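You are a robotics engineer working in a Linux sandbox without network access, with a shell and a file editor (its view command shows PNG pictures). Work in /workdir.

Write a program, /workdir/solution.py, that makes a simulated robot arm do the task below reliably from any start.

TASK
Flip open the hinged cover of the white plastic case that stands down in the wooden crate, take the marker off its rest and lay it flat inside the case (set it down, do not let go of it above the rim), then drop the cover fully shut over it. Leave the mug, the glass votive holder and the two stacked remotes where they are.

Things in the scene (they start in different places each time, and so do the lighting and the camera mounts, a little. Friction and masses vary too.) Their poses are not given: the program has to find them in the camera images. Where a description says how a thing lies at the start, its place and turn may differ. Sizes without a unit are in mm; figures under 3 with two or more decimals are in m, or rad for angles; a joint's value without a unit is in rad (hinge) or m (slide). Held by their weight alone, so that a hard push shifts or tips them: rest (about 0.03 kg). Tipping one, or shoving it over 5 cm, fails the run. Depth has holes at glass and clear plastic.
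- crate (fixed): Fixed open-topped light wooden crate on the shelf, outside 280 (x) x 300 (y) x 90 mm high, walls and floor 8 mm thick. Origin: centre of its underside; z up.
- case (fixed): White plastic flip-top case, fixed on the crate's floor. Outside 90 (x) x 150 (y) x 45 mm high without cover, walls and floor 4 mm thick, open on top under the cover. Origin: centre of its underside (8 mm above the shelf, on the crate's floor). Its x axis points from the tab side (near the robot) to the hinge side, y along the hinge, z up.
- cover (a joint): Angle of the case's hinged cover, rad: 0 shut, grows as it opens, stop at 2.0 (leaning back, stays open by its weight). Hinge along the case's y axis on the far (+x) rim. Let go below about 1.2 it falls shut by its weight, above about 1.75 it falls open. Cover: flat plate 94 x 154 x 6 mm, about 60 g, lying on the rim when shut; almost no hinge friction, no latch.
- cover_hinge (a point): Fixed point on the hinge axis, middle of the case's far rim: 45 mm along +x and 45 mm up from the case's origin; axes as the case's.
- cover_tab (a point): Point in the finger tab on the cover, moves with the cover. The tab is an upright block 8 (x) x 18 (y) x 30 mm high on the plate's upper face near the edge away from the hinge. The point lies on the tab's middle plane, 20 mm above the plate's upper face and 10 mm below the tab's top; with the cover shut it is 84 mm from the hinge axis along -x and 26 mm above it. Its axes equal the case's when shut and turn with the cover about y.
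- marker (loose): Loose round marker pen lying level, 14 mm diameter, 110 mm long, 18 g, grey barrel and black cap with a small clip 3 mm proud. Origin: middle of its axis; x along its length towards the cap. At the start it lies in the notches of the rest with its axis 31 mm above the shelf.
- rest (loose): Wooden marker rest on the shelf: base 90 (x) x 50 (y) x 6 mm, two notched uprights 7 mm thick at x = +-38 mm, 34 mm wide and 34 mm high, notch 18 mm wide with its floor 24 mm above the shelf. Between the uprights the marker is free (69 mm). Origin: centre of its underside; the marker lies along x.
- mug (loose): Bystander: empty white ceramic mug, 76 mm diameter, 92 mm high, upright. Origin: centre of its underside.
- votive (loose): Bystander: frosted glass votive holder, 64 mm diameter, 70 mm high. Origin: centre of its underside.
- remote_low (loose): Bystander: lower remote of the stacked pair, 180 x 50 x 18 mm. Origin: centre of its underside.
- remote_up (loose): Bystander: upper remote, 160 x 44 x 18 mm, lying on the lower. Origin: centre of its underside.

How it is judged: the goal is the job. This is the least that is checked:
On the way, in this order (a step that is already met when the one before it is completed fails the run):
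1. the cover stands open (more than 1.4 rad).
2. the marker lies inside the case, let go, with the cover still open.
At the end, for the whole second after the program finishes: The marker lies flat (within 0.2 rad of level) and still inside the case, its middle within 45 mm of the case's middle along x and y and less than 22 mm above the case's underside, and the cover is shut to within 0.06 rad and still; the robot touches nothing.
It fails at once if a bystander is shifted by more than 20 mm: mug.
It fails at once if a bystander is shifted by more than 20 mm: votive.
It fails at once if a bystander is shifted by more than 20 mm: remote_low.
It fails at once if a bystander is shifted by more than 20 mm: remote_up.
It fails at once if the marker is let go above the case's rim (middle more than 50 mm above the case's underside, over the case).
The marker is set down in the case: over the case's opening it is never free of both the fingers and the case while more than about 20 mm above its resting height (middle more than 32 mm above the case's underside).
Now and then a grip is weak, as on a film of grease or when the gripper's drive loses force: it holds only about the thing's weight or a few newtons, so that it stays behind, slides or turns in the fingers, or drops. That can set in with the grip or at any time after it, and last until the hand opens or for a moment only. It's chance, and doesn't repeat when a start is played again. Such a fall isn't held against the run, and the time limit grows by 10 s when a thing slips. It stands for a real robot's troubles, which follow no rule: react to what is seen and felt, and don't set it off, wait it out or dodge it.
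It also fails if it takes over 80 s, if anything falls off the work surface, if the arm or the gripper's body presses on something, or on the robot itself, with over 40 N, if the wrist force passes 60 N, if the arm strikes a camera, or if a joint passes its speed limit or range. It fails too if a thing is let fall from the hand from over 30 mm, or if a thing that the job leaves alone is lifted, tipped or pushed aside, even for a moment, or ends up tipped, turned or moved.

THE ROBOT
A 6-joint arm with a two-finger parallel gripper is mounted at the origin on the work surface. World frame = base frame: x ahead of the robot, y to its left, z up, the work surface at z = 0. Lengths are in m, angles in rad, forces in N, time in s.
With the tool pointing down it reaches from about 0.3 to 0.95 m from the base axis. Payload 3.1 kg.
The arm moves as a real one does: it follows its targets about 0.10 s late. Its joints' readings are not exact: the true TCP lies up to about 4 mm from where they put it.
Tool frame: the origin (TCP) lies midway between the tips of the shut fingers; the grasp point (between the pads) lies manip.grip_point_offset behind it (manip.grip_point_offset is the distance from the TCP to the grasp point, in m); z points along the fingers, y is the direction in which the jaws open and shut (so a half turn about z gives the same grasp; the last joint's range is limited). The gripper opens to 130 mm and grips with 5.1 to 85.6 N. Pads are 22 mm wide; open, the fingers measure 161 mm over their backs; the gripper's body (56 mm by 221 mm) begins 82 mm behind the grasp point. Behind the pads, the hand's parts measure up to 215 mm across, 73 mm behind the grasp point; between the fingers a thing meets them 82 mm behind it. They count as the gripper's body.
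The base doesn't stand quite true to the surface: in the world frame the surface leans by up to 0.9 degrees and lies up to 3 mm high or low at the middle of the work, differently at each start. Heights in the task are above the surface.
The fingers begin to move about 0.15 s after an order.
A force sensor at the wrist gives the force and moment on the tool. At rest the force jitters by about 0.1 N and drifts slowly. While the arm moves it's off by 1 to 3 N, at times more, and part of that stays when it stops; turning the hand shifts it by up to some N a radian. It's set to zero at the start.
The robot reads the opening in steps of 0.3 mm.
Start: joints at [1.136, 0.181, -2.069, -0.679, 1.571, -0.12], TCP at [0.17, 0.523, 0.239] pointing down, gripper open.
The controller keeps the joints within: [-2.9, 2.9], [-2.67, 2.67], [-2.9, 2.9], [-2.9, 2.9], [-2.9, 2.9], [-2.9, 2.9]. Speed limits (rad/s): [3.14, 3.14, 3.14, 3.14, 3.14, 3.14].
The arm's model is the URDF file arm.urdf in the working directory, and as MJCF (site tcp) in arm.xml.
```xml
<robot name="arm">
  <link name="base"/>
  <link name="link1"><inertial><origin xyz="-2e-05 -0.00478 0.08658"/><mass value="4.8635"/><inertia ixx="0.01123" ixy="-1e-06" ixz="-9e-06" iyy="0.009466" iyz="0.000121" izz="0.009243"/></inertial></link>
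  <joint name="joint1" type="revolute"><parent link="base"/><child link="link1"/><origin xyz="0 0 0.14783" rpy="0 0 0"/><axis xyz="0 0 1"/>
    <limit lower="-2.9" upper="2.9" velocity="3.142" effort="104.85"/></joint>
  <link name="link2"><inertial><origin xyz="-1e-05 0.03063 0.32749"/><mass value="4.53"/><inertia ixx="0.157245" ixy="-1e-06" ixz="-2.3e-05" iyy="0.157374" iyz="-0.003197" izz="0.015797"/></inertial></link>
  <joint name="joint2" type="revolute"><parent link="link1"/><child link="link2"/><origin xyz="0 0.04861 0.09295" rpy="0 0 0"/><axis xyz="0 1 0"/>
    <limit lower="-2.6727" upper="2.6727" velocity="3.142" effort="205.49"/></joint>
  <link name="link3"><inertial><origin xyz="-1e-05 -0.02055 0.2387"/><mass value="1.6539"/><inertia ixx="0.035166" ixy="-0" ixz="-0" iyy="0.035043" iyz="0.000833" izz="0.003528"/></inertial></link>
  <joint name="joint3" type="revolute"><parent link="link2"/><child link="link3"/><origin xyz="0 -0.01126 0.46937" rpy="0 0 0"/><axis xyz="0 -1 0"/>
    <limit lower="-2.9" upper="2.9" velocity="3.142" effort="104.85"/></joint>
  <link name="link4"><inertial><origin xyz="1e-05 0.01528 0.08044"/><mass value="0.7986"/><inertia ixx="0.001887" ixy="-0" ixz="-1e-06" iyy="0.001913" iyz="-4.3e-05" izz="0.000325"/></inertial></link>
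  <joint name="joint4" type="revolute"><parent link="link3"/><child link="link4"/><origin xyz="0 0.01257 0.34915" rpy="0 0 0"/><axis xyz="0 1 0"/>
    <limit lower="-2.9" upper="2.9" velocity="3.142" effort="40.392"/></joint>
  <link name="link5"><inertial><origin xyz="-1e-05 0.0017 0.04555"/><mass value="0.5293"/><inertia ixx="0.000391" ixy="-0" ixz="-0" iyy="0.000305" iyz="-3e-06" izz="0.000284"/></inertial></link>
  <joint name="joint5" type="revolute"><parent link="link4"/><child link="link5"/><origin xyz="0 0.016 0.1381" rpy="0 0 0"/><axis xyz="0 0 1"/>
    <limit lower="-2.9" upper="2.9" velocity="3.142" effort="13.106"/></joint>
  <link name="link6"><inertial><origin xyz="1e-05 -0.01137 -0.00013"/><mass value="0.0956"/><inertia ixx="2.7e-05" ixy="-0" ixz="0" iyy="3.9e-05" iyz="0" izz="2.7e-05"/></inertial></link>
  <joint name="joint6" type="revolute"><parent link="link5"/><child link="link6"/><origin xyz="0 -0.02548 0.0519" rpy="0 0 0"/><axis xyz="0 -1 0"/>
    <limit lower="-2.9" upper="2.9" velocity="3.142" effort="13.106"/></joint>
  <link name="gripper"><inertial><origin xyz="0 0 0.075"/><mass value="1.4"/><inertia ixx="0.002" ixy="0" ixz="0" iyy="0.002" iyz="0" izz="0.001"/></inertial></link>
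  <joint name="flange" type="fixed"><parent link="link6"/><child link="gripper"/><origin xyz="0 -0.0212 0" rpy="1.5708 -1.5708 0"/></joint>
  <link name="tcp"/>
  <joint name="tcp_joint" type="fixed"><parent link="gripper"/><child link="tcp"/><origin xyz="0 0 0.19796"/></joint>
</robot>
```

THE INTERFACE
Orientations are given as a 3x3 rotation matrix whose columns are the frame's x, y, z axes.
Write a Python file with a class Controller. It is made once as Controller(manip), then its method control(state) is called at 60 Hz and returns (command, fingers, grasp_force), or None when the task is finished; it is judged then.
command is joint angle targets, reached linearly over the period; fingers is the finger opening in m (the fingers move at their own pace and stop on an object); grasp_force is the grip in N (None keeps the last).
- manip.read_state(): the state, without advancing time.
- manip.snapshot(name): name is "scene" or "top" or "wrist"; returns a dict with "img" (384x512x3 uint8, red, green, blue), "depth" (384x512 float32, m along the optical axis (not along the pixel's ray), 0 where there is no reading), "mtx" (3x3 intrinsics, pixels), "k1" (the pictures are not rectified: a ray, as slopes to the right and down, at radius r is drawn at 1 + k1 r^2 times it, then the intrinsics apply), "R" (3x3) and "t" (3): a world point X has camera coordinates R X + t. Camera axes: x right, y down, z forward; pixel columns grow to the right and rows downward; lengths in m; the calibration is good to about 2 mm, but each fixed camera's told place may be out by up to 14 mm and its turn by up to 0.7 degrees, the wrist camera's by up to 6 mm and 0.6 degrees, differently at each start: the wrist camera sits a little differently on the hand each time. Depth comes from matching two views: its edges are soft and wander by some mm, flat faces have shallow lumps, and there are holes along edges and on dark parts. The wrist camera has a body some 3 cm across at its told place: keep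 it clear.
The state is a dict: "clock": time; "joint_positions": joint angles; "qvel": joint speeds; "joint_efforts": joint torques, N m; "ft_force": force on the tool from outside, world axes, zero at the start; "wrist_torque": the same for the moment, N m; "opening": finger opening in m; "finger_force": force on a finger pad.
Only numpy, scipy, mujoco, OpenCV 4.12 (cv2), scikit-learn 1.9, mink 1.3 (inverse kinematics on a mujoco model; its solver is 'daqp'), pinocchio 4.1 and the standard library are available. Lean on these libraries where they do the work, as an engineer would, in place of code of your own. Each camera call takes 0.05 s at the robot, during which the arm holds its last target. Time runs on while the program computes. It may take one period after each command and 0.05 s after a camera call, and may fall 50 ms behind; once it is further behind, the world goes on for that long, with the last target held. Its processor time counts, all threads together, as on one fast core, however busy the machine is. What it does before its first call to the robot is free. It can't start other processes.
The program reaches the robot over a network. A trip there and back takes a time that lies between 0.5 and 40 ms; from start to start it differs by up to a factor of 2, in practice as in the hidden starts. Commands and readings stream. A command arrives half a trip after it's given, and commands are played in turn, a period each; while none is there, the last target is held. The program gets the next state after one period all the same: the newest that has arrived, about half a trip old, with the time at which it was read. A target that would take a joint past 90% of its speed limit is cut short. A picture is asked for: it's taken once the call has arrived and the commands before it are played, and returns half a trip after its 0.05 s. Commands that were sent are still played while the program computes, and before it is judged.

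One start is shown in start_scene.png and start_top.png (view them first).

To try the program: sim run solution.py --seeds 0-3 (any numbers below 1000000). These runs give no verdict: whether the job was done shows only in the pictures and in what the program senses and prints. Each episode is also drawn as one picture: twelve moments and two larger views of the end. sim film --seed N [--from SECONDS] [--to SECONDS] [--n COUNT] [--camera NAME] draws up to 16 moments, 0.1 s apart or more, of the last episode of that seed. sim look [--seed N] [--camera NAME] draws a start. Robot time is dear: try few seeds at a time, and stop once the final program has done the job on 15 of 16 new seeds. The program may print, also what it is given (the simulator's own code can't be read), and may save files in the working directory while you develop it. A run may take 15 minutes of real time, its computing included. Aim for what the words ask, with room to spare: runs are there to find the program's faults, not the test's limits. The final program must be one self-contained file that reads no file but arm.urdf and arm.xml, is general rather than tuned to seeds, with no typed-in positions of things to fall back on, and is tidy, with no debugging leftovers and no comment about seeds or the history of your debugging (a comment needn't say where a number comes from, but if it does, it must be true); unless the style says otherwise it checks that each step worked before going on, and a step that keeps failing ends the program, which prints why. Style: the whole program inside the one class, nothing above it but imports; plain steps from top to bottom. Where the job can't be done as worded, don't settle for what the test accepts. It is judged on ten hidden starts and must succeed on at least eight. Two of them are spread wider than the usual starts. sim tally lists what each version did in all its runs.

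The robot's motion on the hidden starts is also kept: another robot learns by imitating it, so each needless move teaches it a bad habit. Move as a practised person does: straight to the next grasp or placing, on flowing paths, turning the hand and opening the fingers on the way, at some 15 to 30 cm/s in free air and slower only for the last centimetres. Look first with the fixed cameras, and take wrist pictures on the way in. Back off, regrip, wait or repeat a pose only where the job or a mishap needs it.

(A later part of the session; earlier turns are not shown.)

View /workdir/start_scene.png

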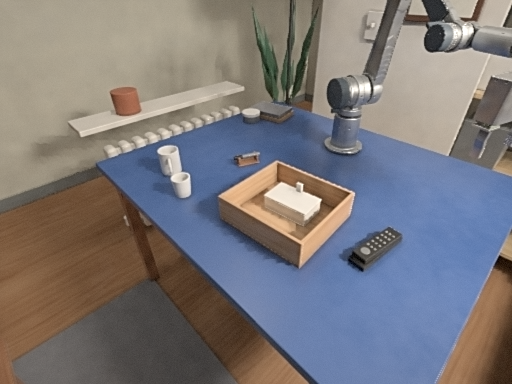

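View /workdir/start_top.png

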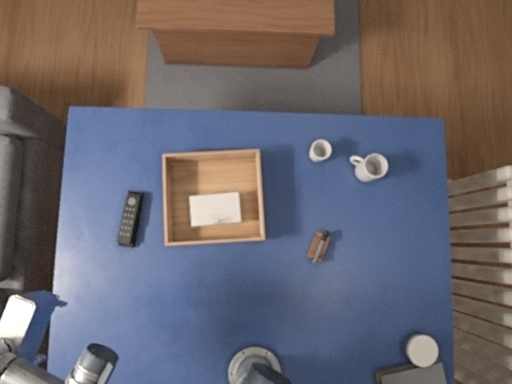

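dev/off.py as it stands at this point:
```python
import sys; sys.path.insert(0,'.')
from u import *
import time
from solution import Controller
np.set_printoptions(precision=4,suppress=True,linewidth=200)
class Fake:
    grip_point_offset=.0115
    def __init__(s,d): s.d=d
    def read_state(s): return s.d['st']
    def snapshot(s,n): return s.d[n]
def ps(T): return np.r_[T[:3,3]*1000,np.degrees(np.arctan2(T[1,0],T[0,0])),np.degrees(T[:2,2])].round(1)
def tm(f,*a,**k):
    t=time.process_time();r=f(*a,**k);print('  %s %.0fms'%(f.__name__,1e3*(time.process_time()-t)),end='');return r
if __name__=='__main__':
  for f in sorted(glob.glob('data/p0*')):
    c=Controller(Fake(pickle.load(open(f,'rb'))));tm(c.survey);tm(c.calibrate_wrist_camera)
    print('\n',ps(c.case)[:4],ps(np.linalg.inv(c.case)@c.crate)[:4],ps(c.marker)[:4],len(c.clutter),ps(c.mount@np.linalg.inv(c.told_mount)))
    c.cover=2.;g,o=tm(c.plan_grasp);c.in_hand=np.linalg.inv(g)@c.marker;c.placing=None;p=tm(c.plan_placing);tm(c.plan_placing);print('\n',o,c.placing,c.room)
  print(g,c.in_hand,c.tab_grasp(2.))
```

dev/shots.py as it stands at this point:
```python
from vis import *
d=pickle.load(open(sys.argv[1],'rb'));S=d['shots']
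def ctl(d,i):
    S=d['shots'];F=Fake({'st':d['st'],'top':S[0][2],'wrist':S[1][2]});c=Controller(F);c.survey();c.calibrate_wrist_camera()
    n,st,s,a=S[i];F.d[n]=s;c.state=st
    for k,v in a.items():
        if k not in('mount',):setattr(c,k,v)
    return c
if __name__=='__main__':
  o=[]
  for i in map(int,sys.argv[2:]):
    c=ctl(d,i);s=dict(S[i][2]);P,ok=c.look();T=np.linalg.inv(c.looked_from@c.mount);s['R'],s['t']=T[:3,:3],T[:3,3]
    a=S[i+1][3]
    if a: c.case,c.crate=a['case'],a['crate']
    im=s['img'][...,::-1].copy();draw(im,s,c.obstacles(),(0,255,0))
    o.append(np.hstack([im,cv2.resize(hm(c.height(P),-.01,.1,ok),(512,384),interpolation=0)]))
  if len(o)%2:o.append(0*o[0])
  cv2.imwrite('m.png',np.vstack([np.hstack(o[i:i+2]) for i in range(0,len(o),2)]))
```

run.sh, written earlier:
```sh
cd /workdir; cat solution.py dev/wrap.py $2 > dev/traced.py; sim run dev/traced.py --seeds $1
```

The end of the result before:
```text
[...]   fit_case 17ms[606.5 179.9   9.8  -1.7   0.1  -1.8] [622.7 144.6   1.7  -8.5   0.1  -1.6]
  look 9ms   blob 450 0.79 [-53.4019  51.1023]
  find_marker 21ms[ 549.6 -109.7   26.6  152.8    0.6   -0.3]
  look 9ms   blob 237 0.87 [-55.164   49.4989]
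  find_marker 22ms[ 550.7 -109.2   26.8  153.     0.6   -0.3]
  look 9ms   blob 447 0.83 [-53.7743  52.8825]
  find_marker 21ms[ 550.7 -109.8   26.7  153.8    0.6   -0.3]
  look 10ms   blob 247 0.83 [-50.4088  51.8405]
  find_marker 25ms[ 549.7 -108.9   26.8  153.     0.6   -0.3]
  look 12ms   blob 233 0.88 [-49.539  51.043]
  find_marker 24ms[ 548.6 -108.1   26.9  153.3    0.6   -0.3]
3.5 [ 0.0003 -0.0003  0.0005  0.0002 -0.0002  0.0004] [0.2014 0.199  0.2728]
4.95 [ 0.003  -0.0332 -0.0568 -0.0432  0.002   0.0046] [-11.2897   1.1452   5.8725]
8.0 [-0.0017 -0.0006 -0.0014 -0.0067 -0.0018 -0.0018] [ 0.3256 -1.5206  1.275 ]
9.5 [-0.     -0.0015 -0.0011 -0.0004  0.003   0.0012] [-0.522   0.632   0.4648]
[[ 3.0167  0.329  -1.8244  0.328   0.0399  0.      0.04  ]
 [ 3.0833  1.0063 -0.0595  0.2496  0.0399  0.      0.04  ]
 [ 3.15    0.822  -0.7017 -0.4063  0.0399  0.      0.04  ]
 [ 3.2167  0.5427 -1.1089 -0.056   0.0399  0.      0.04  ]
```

```bash
cd /workdir; sh dev/run.sh 0-1
```

```text
seed 0: ran (18.97 s)
  peaks (forces smoothed over 0.04 s; joint_speed as a share of its limit): {'wrist_N': 12.49, 'joint_speed': 0.56}
  printed:
    2.31 fit [606.5 175.8   5.9  -2.5   0.2  -1. ] moved [ 1.8 -2.1 -0.1 -0.8  0.2 -1. ]
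    2.31 fit [620.7 143.2  -2.7  -8.5   0.3  -1. ] moved [ 0.6  9.7 -0.6 -0.5  0.4 -0.9]
    4.98 let go; open 17.9 F [3.1 5.6 2.9] vs place 
    5.60 cover 1.974
       blob 441 0.8 [-51.4913  51.8421]
    7.17 marker (array([ 549.9, -109.9,   26.7,  152.9,    0.6,   -0.3]), np.float64(33.3), 'in case', array([ -44.2, -287.4,   25.4,  155.4,    0.4,    0.7]))
    8.65 placing [ -0.  -18.2  96.    5.1  38.    4.7]
    10.52 fit [605.2 178.5   6.2  -1.7   0.7  -0.9] moved [-1.4  2.7  0.2  0.8  0.5  0.1]
    10.52 fit [620.6 142.8  -2.6  -8.4   0.8  -0.9] moved [-0.1 -0.3  0.1  0.1  0.5  0.1]
       inhand 373 [0.0192 0.0588] 0.8364611260053619
    10.52 in hand [ 4.6  0.  -1.1] -0.38 -> [ 5.4  0.8 -0.9] -0.369
    10.52 placing [  0.  -18.   96.3   6.7  38.    4.8]
    12.15 let go; open 13.6 F [-1.7 -0.9  4.2] vs place [0.3 0.1 3.4]
       blob 632 0.93 [-57.2078  50.993 ]
    13.20 marker (array([ 603.7,  161.6,   16.7, -127.2,   -0.2,   -0.2]), np.float64(19.0), 'in case', array([  -1.1,  -16.8,   10.8, -125.5,   -0.9,    0.6]))
    16.56 let go; open 17.9 F [ 9.9  0.8 -8.1] vs place 
    17.52 cover -0.002
    Done: the marker lies in the case and the cover is shut.
    slow [(0.0, 291), (2.3, 62), (5.6, 32), (7.2, 42), (8.7, 128), (10.5, 106), (13.2, 32)]
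    data/r_17583813.pkl
seed 1: ran (24.5 s)
  peaks (forces smoothed over 0.04 s; joint_speed as a share of its limit): {'wrist_N': 29.59, 'joint_speed': 0.46}
  printed:
    1.98 fit [536.4 204.7   2.4   4.5   0.6  -0.1] moved [ 1.6  3.9  0.  -0.6  0.6 -0.1]
    1.98 fit [570.2 211.6  -5.8   7.5   0.6  -0.1] moved [ 0.5  0.1 -0.2 -0.6  0.6 -0.2]
    4.69 let go; open 17.9 F [ 1.  -0.9  1.2] vs place 
    5.31 cover 1.978
       blob 458 0.8 [-54.0836  52.5441]
    7.62 marker (array([ 461.6, -295.6,   27.3,  162. ,    0.6,   -0.2]), np.float64(33.1), 'in case', array([-113.8, -492.8,   24.8,  157.6,   -0. ,   -0.1]))
    9.13 placing [ -0.   18.2 -96.   -5.1  38.    4.7]
    11.82 fit [536.6 199.9   2.3   4.9   0.7   0.2] moved [-0.2 -4.7 -0.1  0.5  0.1  0.2]
    11.82 fit [570.7 211.2  -6.3   7.6   0.6   0.2] moved [ 0.5 -0.5 -0.4  0.2  0.1  0.3]
       inhand 363 [0.0192 0.0581] 0.8567493112947658
    11.82 in hand [ 4.6  0.  -1.1] -0.38 -> [ 4.7 -1.  -0.9] -0.384
    11.82 placing [ -0.   18.1 -96.1  -5.3  38.    4.7]
    13.51 let go; open 13.6 F [-4.2  0.5  5.6] vs place [ 0.2 -0.   2.8]
    Try 1 to lay the marker in the case failed: the hand bumped into something
    13.78 back off at [531.8 219.7  13.2 -48.2  10.9 -18.5] [-21.4  -3.2  21.9]
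    16.74 marker None
       blob 278 0.96 [-51.9922  54.6609]
    18.94 marker (array([531.8, 216.6,  13.5, 129.8,   0.2,  -0.2]), np.float64(18.9), 'in case', array([ -3.4,  17. ,  11.2, 124.8,  -0.6,  -0.3]))
    22.07 let go; open 17.9 F [ 7.2  2.9 -6.5] vs place 
    23.04 cover 0.002
    Done: the marker lies in the case and the cover is shut.
    slow [(0.0, 288), (2.0, 77), (9.1, 139), (11.8, 71), (18.9, 46)]
    data/r_17590831.pkl
seed 0 drawn, picture: /workdir/pics/film_17_0.png
seed 1 drawn, picture: /workdir/pics/film_17_1.png
2 run
```

View /workdir/pics/film_17_0.png

```bash
cd /workdir; cat > dev/lg.py <<'E'
from off import *
np.set_printoptions(precision=2,suppress=True,linewidth=200)
d=pickle.load(open(sys.argv[1],'rb'));L=np.array(d['log']);a,b=map(float,sys.argv[2:4]);k=int(sys.argv[4])
for l in L[(L[:,0]>a)&(L[:,0]<b)][::k]:
    p,R=fk(l[1:7]);pc=fk(l[7:13])[0];print('%.2f'%l[0],p*1e3,(pc-p)*1e3,'F',l[13:16],'M',l[20:23],l[16]*1e3,round(l[17],1))
E
python dev/lg.py data/r_17590831.pkl 12.6 14.1 2; echo; python dev/lg.py data/r_17583813.pkl 11.5 12.7 2; echo;python dev/lg.py data/r_17583813.pkl 14.7 17 4;  python dev/shots.py data/r_17590831.pkl 2 4 5 7
```

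View /workdir/m.png

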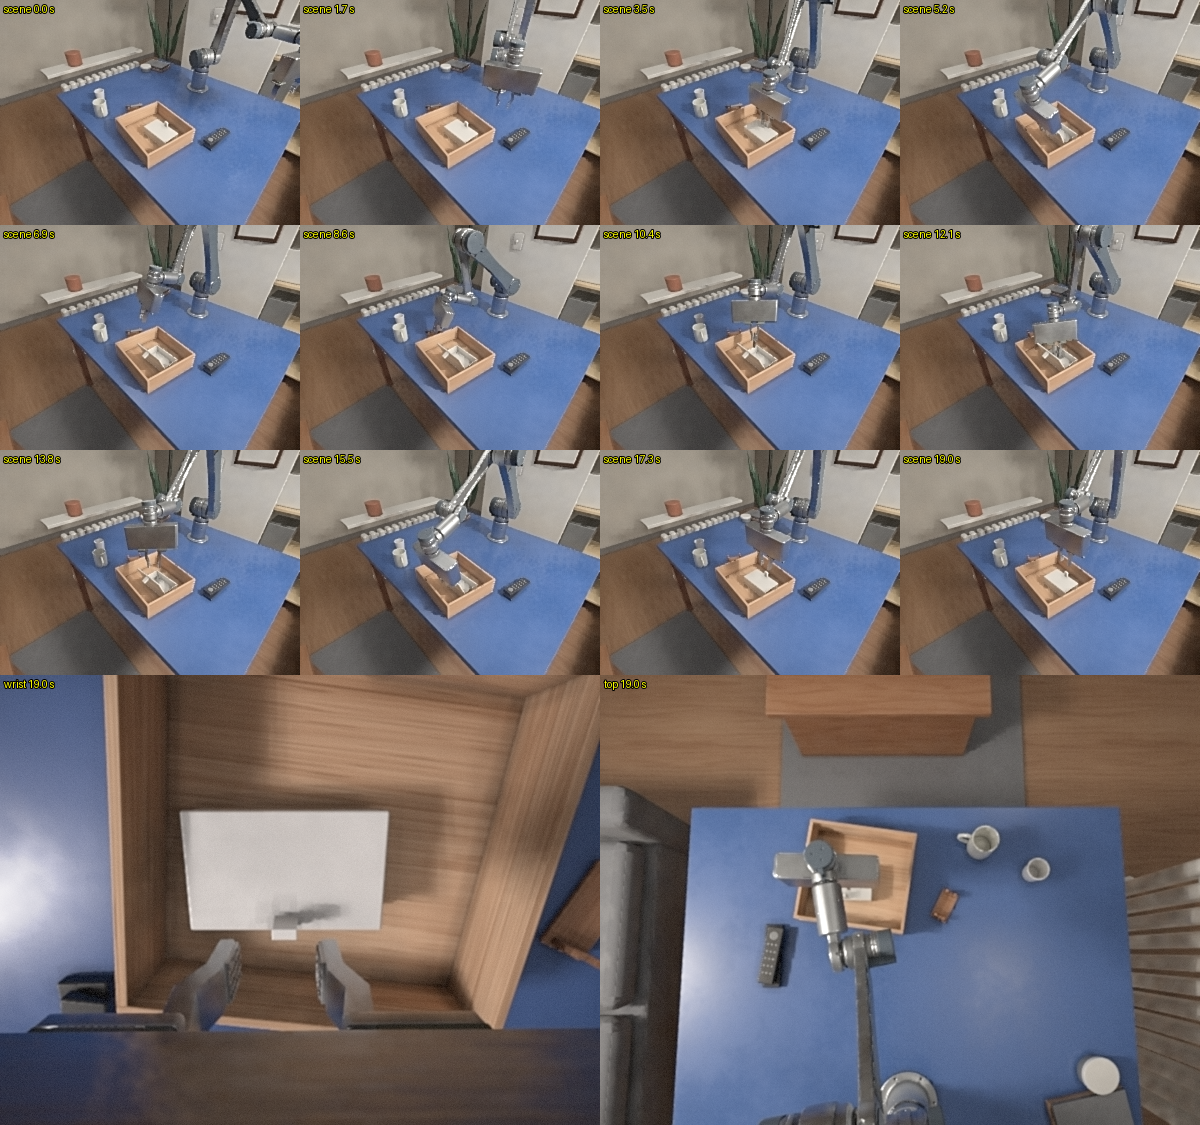

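```text
12.61 [532.54 221.31  55.47] [-0.07 -0.27 -9.2 ] F [-1.    0.74 -0.09] M [ 0.4   0.25 -0.01] 13.568 15.0
12.64 [532.55 221.27  53.13] [-0.09 -0.24 -9.21] F [-0.95  0.62  0.06] M [ 0.4   0.25 -0.02] 13.568 15.0
12.68 [532.56 221.24  50.8 ] [-0.1  -0.21 -9.22] F [-0.97  0.78  0.44] M [ 0.41  0.24 -0.01] 13.568 15.0
12.71 [532.55 221.21  48.46] [-0.09 -0.18 -9.24] F [-1.14  0.29  0.39] M [ 0.41  0.25 -0.02] 13.568 15.0
12.74 [532.56 221.18  46.11] [-0.1  -0.15 -9.23] F [-1.31  0.24  0.3 ] M [ 0.4   0.25 -0.01] 13.568 15.0
12.78 [532.56 221.15  43.78] [-0.1  -0.12 -9.25] F [-1.14  0.43  0.16] M [ 0.4   0.26 -0.01] 13.568 15.0
12.81 [532.55 221.14  41.43] [-0.09 -0.1  -9.26] F [-0.99  0.73 -0.21] M [ 0.41  0.25 -0.01] 13.568 15.0
12.84 [532.54 221.13  39.07] [-0.08 -0.09 -9.25] F [-0.78  0.76  0.01] M [ 0.4   0.25 -0.02] 13.568 15.0
12.88 [532.54 221.12  36.72] [-0.08 -0.08 -9.23] F [-0.77  0.57 -0.29] M [ 0.41  0.25 -0.02] 13.568 15.0
12.91 [532.52 221.1   34.37] [-0.07 -0.07 -9.15] F [-0.58  0.61 -0.12] M [ 0.41  0.24 -0.01] 13.568 15.0
12.94 [532.52 221.11  32.02] [-0.06 -0.07 -8.91] F [-0.61  0.87  0.1 ] M [ 0.41  0.25 -0.02] 13.568 15.0
12.97 [532.5  221.09  29.66] [-0.05 -0.06 -8.39] F [-0.73  0.61  0.16] M [ 0.4   0.25 -0.02] 13.568 15.0
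13.01 [532.49 221.06  27.33] [-0.04 -0.03 -7.58] F [-1.02  0.13  0.12] M [ 0.41  0.25 -0.02] 13.568 15.0
13.04 [532.45 221.04  25.1 ] [-0.01 -0.02 -6.51] F [-1.15  0.71 -0.02] M [ 0.41  0.25 -0.03] 13.568 15.0
13.07 [532.38 221.    23.01] [ 0.06  0.03 -5.28] F [-1.03  0.96 -0.46] M [ 0.42  0.25 -0.02] 13.568 15.0
13.11 [532.34 220.98  21.22] [ 0.1   0.04 -4.14] F [-1.03  1.04 -0.4 ] M [ 0.42  0.26 -0.01] 13.568 15.0
13.14 [532.3  220.96  19.73] [ 0.14  0.06 -3.19] F [-0.98  0.98 -0.32] M [ 0.42  0.25 -0.02] 13.568 15.0
13.18 [532.29 220.95  18.55] [ 0.14  0.07 -2.52] F [-1.04  0.88 -0.4 ] M [ 0.42  0.26 -0.02] 13.568 15.0
13.21 [532.31 220.97  17.68] [ 0.13  0.06 -2.15] F [-0.95  0.68 -0.11] M [ 0.41  0.25 -0.02] 13.568 15.0
13.24 [532.35 220.97  17.02] [ 0.09  0.05 -1.99] F [-0.78  0.7  -0.28] M [ 0.41  0.25 -0.02] 13.568 15.0
13.28 [532.39 220.99  16.49] [ 0.05  0.03 -1.95] F [-0.84  0.79 -0.23] M [ 0.4   0.24 -0.01] 13.568 15.0
13.31 [532.42 221.    16.  ] [ 0.02  0.03 -1.96] F [-0.74  0.82 -0.18] M [ 0.41  0.24 -0.02] 13.568 15.0
13.34 [532.44 221.01  15.54] [-0.    0.02 -2.  ] F [-0.76  0.65 -0.2 ] M [ 0.4   0.24 -0.02] 13.568 15.0
13.38 [532.43 221.02  15.05] [ 0.01  0.01 -2.01] F [-0.9   0.81 -0.07] M [ 0.4   0.25 -0.02] 13.568 15.0
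13.41 [532.45 221.    14.58] [-0.01  0.02 -2.04] F [-1.    0.51 -0.28] M [ 0.41  0.25 -0.01] 13.568 15.0
13.44 [532.42 220.98  14.07] [ 0.01  0.05 -2.03] F [-1.13  0.44 -0.21] M [ 0.4   0.24 -0.01] 13.568 15.0
13.47 [532.46 220.96  13.62] [-0.02  0.06 -2.08] F [-1.65  0.59  1.4 ] M [ 0.34  0.25 -0.03] 13.568 16.2
13.51 [532.62 220.99  13.44] [-0. -0. -0.] F [-4.24  0.46  5.57] M [ 0.06  0.65 -0.21] 13.568 19.2
13.54 [532.8  221.    13.29] [-0.18 -0.01  0.15] F [-6.92 -0.2   9.56] M [-0.26  1.06 -0.44] 13.568 22.7
13.57 [532.87 220.99  13.17] [-0.25 -0.    0.27] F [-9.41  0.02 12.81] M [-0.46  1.39 -0.52] 13.568 25.9
13.61 [532.86 220.99  13.25] [-0.24  0.    0.19] F [-8.33  0.03 11.27] M [-0.29  1.29 -0.44] 13.568 23.7
13.64 [532.83 220.98  13.21] [-0.21  0.01  0.22] F [-8.49  0.25 11.46] M [-0.3   1.25 -0.44] 13.568 24.2
13.68 [532.83 220.97  13.2 ] [-0.21  0.02  0.23] F [-8.48  0.32 11.47] M [-0.26  1.26 -0.43] 13.568 24.1
13.71 [532.63 220.6   13.18] [-0.01  0.39  0.25] F [-14.58  -2.52  15.64] M [-1.13  2.38 -0.91] 15.36 7.7
13.74 [532.08 220.01  13.14] [0.54 0.97 0.3 ] F [-20.17  -3.4   20.69] M [-1.5   3.23 -1.23] 17.152 10.2
13.78 [531.78 219.74  13.16] [0.   0.   0.01] F [-21.37  -3.23  21.92] M [-1.56  3.41 -1.28] 17.919999999999998 11.0
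13.81 [531.62 219.62  13.17] [0.15 0.13 0.12] F [-21.28  -3.43  21.6 ] M [-1.59  3.42 -1.3 ] 18.432000000000002 10.8
13.84 [531.54 219.53  13.19] [0.25 0.22 0.64] F [-20.36  -2.69  21.8 ] M [-1.48  3.24 -1.23] 18.688 10.9
13.88 [531.43 219.45  13.21] [0.37 0.3  1.94] F [-17.51  -1.69  21.45] M [-1.22  2.67 -1.01] 18.688 10.6
13.91 [531.37 219.38  13.24] [0.46 0.38 4.34] F [-16.03  -1.01  19.94] M [-1.01  2.39 -0.91] 18.688 10.1
13.94 [531.33 219.36  13.41] [0.54 0.43 7.86] F [-13.17  -0.82  13.77] M [-0.69  2.08 -0.74] 18.688 7.1
13.97 [531.31 219.33  13.81] [ 0.61  0.48 12.35] F [-5.64  0.31  3.37] M [ 0.12  0.99 -0.27] 18.944 2.2
14.01 [531.23 219.16  14.8 ] [ 0.72  0.66 17.21] F [-0.3   0.67 -1.4 ] M [0.45 0.22 0.  ] 18.944 0.0
14.04 [530.96 218.87  16.8 ] [ 1.01  0.96 21.65] F [-0.67  0.49 -2.13] M [0.48 0.26 0.  ] 18.944 0.0
14.07 [530.81 218.64  20.23] [ 1.16  1.19 24.9 ] F [-1.17  0.38 -1.99] M [ 0.43  0.29 -0.03] 18.944 0.0

11.52 [601.83 156.75  43.01] [ 0.1  -0.01 -8.55] F [ 0.19 -0.19 -0.02] M [-0.43  0.2  -0.  ] 13.568 15.0
11.55 [601.8  156.73  40.64] [ 0.13 -0.   -8.53] F [-0.03 -0.07  0.13] M [-0.44  0.22  0.01] 13.568 15.0
11.58 [601.85 156.73  38.31] [ 0.07 -0.   -8.51] F [0.11 0.04 0.11] M [-0.44  0.21 -0.01] 13.568 15.0
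11.62 [601.9  156.74  36.  ] [ 0.02 -0.01 -8.4 ] F [-0.01 -0.32  0.41] M [-0.43  0.21 -0.01] 13.568 15.0
11.65 [601.92 156.75  33.66] [-0.01 -0.01 -8.05] F [ 0.43 -0.12  0.72] M [-0.43  0.2  -0.01] 13.568 15.0
11.68 [601.93 156.71  31.35] [-0.02  0.02 -7.42] F [ 0.3  -0.5   0.65] M [-0.43  0.2  -0.01] 13.568 15.0
11.72 [601.89 156.72  29.07] [ 0.02  0.01 -6.48] F [ 0.26 -0.41  0.25] M [-0.44  0.2  -0.  ] 13.568 15.0
11.75 [601.84 156.72  26.96] [ 0.06  0.01 -5.37] F [ 0.37 -0.57  0.06] M [-0.45  0.21 -0.  ] 13.568 15.0
11.78 [601.79 156.72  25.08] [ 0.11  0.01 -4.23] F [ 0.45 -0.39 -0.07] M [-0.44  0.21 -0.01] 13.568 15.0
11.82 [601.76 156.72  23.5 ] [ 0.14  0.01 -3.23] F [ 0.04 -0.27 -0.16] M [-0.44  0.21 -0.  ] 13.568 15.0
11.85 [601.72 156.71  22.24] [ 0.18  0.02 -2.49] F [ 0.1  -0.31 -0.02] M [-0.45  0.21 -0.01] 13.568 15.0
11.88 [601.76 156.72  21.31] [ 0.14  0.01 -2.06] F [ 0.14 -0.29 -0.26] M [-0.45  0.21  0.  ] 13.568 15.0
11.92 [601.82 156.75  20.65] [ 0.08 -0.02 -1.9 ] F [ 0.57 -0.13  0.21] M [-0.43  0.21 -0.01] 13.568 15.0
11.95 [601.86 156.77  20.1 ] [ 0.04 -0.04 -1.85] F [ 0.63 -0.15  0.03] M [-0.44  0.2  -0.01] 13.568 15.0
11.98 [601.95 156.76  19.65] [-0.05 -0.03 -1.9 ] F [ 0.44 -0.13  0.28] M [-0.44  0.2  -0.  ] 13.568 15.0
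12.02 [601.98 156.78  19.18] [-0.08 -0.05 -1.93] F [ 0.29 -0.23  0.06] M [-0.44  0.21 -0.  ] 13.568 15.0
12.05 [601.99 156.77  18.69] [-0.1  -0.03 -1.94] F [ 0.2  -0.05  0.05] M [-0.44  0.2  -0.01] 13.568 15.0
12.08 [602.01 156.76  18.23] [-0.11 -0.03 -1.97] F [ 0.34 -0.06  0.25] M [-0.44  0.2  -0.01] 13.568 15.0
12.12 [602.02 156.78  17.76] [-0.12 -0.05 -2.  ] F [ 0.19 -0.16  0.8 ] M [-0.41  0.19  0.  ] 13.568 15.5
12.15 [602.16 156.82  17.52] [-0.  0.  0.] F [-1.73 -0.93  4.25] M [-0.36  0.5   0.1 ] 13.568 17.8
12.18 [602.31 156.88  17.41] [-0.15 -0.06  0.12] F [-3.69 -1.52  7.68] M [-0.3   0.74  0.09] 13.568 20.2
12.22 [602.35 156.86  17.33] [-0.19 -0.05  0.2 ] F [-5.59 -1.87  8.96] M [-0.26  0.99  0.23] 13.568 21.8
12.25 [602.42 156.86  17.4 ] [-0.26 -0.04  0.12] F [-4.73 -1.39  7.92] M [-0.28  0.97  0.25] 13.568 20.7
12.28 [602.38 156.88  17.39] [-0.22 -0.06  0.13] F [-5.01 -1.57  7.86] M [-0.3   0.98  0.25] 13.568 20.7
12.32 [602.39 156.87  17.37] [-0.23 -0.06  0.15] F [-5.02 -1.6   8.11] M [-0.29  0.94  0.24] 13.568 21.0
12.35 [602.16 157.52  17.49] [ 0.01 -0.71  0.04] F [-9.16 -0.84  9.12] M [-0.04  1.69  0.51] 15.872 4.5
12.38 [602.14 158.02  17.61] [ 0.03 -1.21 -0.08] F [-7.05  0.08  8.03] M [-0.02  1.34  0.41] 17.408 3.6
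12.42 [602.12 158.24  17.67] [ 0.04 -1.42 -0.12] F [-7.13 -0.24  7.77] M [-0.03  1.39  0.43] 18.176 3.8
12.45 [602.08 158.35  17.69] [ 0.08 -1.53  0.03] F [-7.76 -0.33  7.99] M [-0.03  1.46  0.45] 18.432000000000002 3.6
12.48 [602.06 158.41  17.7 ] [ 0.1  -1.6   0.54] F [-7.26 -0.26  7.71] M [-0.03  1.38  0.43] 18.688 3.6
12.52 [602.07 158.43  17.7 ] [ 0.1  -1.62  1.63] F [-7.05 -0.24  7.65] M [-0.03  1.41  0.44] 18.944 3.7
12.55 [602.07 158.44  17.71] [ 0.09 -1.63  3.41] F [-7.17 -0.25  7.51] M [-0.04  1.44  0.44] 18.944 3.6
12.58 [602.18 158.35  17.92] [-0.01 -1.54  5.74] F [-2.49  1.51  2.92] M [0.   0.63 0.21] 18.944 1.5
12.62 [602.29 157.37  18.16] [-0.12 -0.57  8.68] F [ 0.66 -2.36 -0.79] M [-0.69  0.15 -0.06] 18.944 0.1
12.65 [602.22 157.05  19.13] [-0.07 -0.26 11.36] F [ 0.39  0.55 -0.83] M [-0.4   0.21  0.01] 18.944 0.0
12.68 [602.31 156.77  21.03] [-0.18  0.02 13.34] F [-0.19 -0.48 -1.06] M [-0.47  0.24  0.  ] 18.944 0.0

14.71 [717.61 173.61 133.44] [ -3.81   0.1  -13.1 ] F [ 0.58 -0.76 -0.06] M [-0.05 -0.37 -0.  ] 39.936 0.0
14.78 [715.53 173.69 126.57] [ -3.45   0.15 -11.89] F [ 0.82 -0.84  0.41] M [-0.04 -0.37 -0.01] 39.936 0.0
14.84 [713.56 173.8  120.07] [ -2.91   0.15 -10.1 ] F [ 0.31 -0.51 -0.71] M [-0.05 -0.37 -0.01] 39.936 0.0
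14.91 [711.8  173.85 114.31] [-2.22  0.17 -7.86] F [ 0.18 -1.06 -0.84] M [-0.05 -0.37 -0.  ] 39.936 0.0
14.97 [710.38 173.93 109.62] [-1.43  0.14 -5.27] F [ 0.31 -0.5  -0.58] M [-0.05 -0.37 -0.  ] 39.936 0.0
15.04 [709.35 173.99 106.24] [-0.65  0.1  -2.66] F [ 0.2  -0.79 -0.62] M [-0.05 -0.36 -0.  ] 39.936 0.0
15.11 [708.81 174.   104.35] [-0.14  0.1  -0.87] F [ 0.43 -0.54 -0.4 ] M [-0.05 -0.36 -0.01] 39.936 0.0
15.18 [708.72 174.03 103.72] [-0.04  0.07 -0.24] F [ 0.48 -0.69 -0.19] M [-0.05 -0.36 -0.  ] 39.936 0.0
15.24 [708.84 174.04 103.7 ] [-0.16  0.06 -0.22] F [ 0.68 -0.69 -0.06] M [-0.05 -0.36 -0.01] 29.951999999999998 0.0
15.31 [708.9  173.66 103.7 ] [-0.23  0.43 -0.22] F [-0.42 -2.05  0.05] M [-0.2  -0.16 -0.04] 17.919999999999998 8.1
15.38 [708.9  173.67 103.68] [-0.57  0.43  0.13] F [-0.38 -0.63  1.07] M [-0.05 -0.09 -0.07] 17.919999999999998 8.0
15.44 [708.89 173.73 103.66] [-2.51  0.41  1.86] F [ 0.47 -2.66  2.09] M [-0.52 -0.21  0.06] 17.919999999999998 8.0
15.51 [708.82 173.67 103.7 ] [-7.08  0.57  5.52] F [ 4.37 -0.14  2.51] M [ 0.05 -0.82 -0.12] 17.919999999999998 8.0
15.57 [706.8  173.76 105.52] [-12.05   0.62   8.56] F [6.21 0.14 2.45] M [ 0.09 -1.22 -0.12] 17.919999999999998 8.0
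15.64 [701.88 173.89 109.38] [-15.24   0.66   9.24] F [ 6.05 -0.13  2.62] M [ 0.07 -1.06 -0.1 ] 17.919999999999998 8.0
15.71 [694.76 174.04 114.05] [-16.7    0.71   8.21] F [ 4.56 -0.03  3.2 ] M [ 0.05 -0.87 -0.09] 17.919999999999998 8.0
15.78 [686.52 174.21 118.35] [-17.4    0.76   6.59] F [3.5  0.16 2.48] M [ 0.03 -0.72 -0.09] 17.919999999999998 8.0
15.84 [677.69 174.43 121.82] [-17.74   0.78   4.8 ] F [ 3.03 -0.95  2.43] M [-0.25 -0.62 -0.02] 17.919999999999998 8.0
15.91 [668.54 174.66 124.25] [-17.88   0.82   3.03] F [ 2.74 -0.21  1.49] M [-0.07 -0.55 -0.07] 17.919999999999998 8.0
15.97 [659.19 174.92 125.65] [-17.85   0.84   1.27] F [ 1.98 -0.44  1.35] M [-0.08 -0.49 -0.04] 17.919999999999998 8.0
16.04 [649.68 175.18 126.  ] [-17.58   0.87  -0.46] F [ 2.14 -1.3   1.21] M [-0.11 -0.47 -0.04] 17.919999999999998 8.0
16.11 [640.19 175.46 125.3 ] [-17.12   0.88  -2.15] F [ 1.84 -0.88  0.52] M [-0.09 -0.51 -0.04] 17.919999999999998 8.0
16.18 [630.79 175.72 123.53] [-16.44   0.92  -3.74] F [ 1.88 -0.89 -0.93] M [-0.09 -0.59 -0.04] 17.919999999999998 8.0
16.24 [621.64 175.99 120.74] [-15.61   0.96  -5.26] F [ 3.1  -1.02 -2.76] M [-0.07 -0.76 -0.02] 17.919999999999998 8.0
16.31 [612.93 176.27 117.06] [-14.7    0.98  -6.76] F [ 3.85 -1.03 -3.85] M [-0.04 -1.01 -0.02] 17.919999999999998 8.0
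16.38 [604.8  176.52 112.58] [-13.76   1.03  -8.27] F [ 4.84 -0.9  -5.09] M [-0.02 -1.29 -0.02] 17.919999999999998 8.0
16.44 [597.37 176.76 107.45] [-12.45   1.04  -9.14] F [ 5.54 -0.53 -5.22] M [ 0.06 -1.49 -0.03] 17.919999999999998 8.0
16.51 [590.66 176.95 102.17] [-9.78  1.01 -8.24] F [10.09  1.55 -9.46] M [ 0.27 -2.34 -0.07] 17.919999999999998 8.0
16.57 [585.65 177.14  97.98] [-6.48  0.89 -6.03] F [ 9.81  0.91 -7.91] M [ 0.21 -2.29 -0.05] 17.919999999999998 8.0
16.64 [582.03 177.26  94.46] [-3.15  0.78 -2.88] F [10.19  1.27 -7.84] M [ 0.24 -2.3  -0.05] 17.919999999999998 8.0
16.71 [580.6  177.29  92.93] [-1.73  0.75 -1.35] F [10.55  1.6  -7.33] M [ 0.28 -2.31 -0.05] 17.919999999999998 8.0
16.77 [579.24 177.16  92.06] [-0.36  0.88 -0.47] F [ 0.82 -0.83 -0.01] M [-0.05 -0.11 -0.01] 24.576 0.0
16.84 [578.54 177.62  91.74] [ 0.34  0.42 -0.04] F [ 1.14 -0.67  0.04] M [-0.03 -0.1  -0.01] 35.839999999999996 0.0
16.91 [578.48 178.53  91.89] [ 0.51 -0.52  1.44] F [ 1.23 -0.9   0.19] M [-0.05 -0.11 -0.01] 38.91199999999999 0.0
16.98 [578.3  179.47  91.9 ] [ 1.04 -1.53  6.76] F [ 0.74 -0.66  0.02] M [-0.02 -0.09 -0.  ] 39.68 0.0
```

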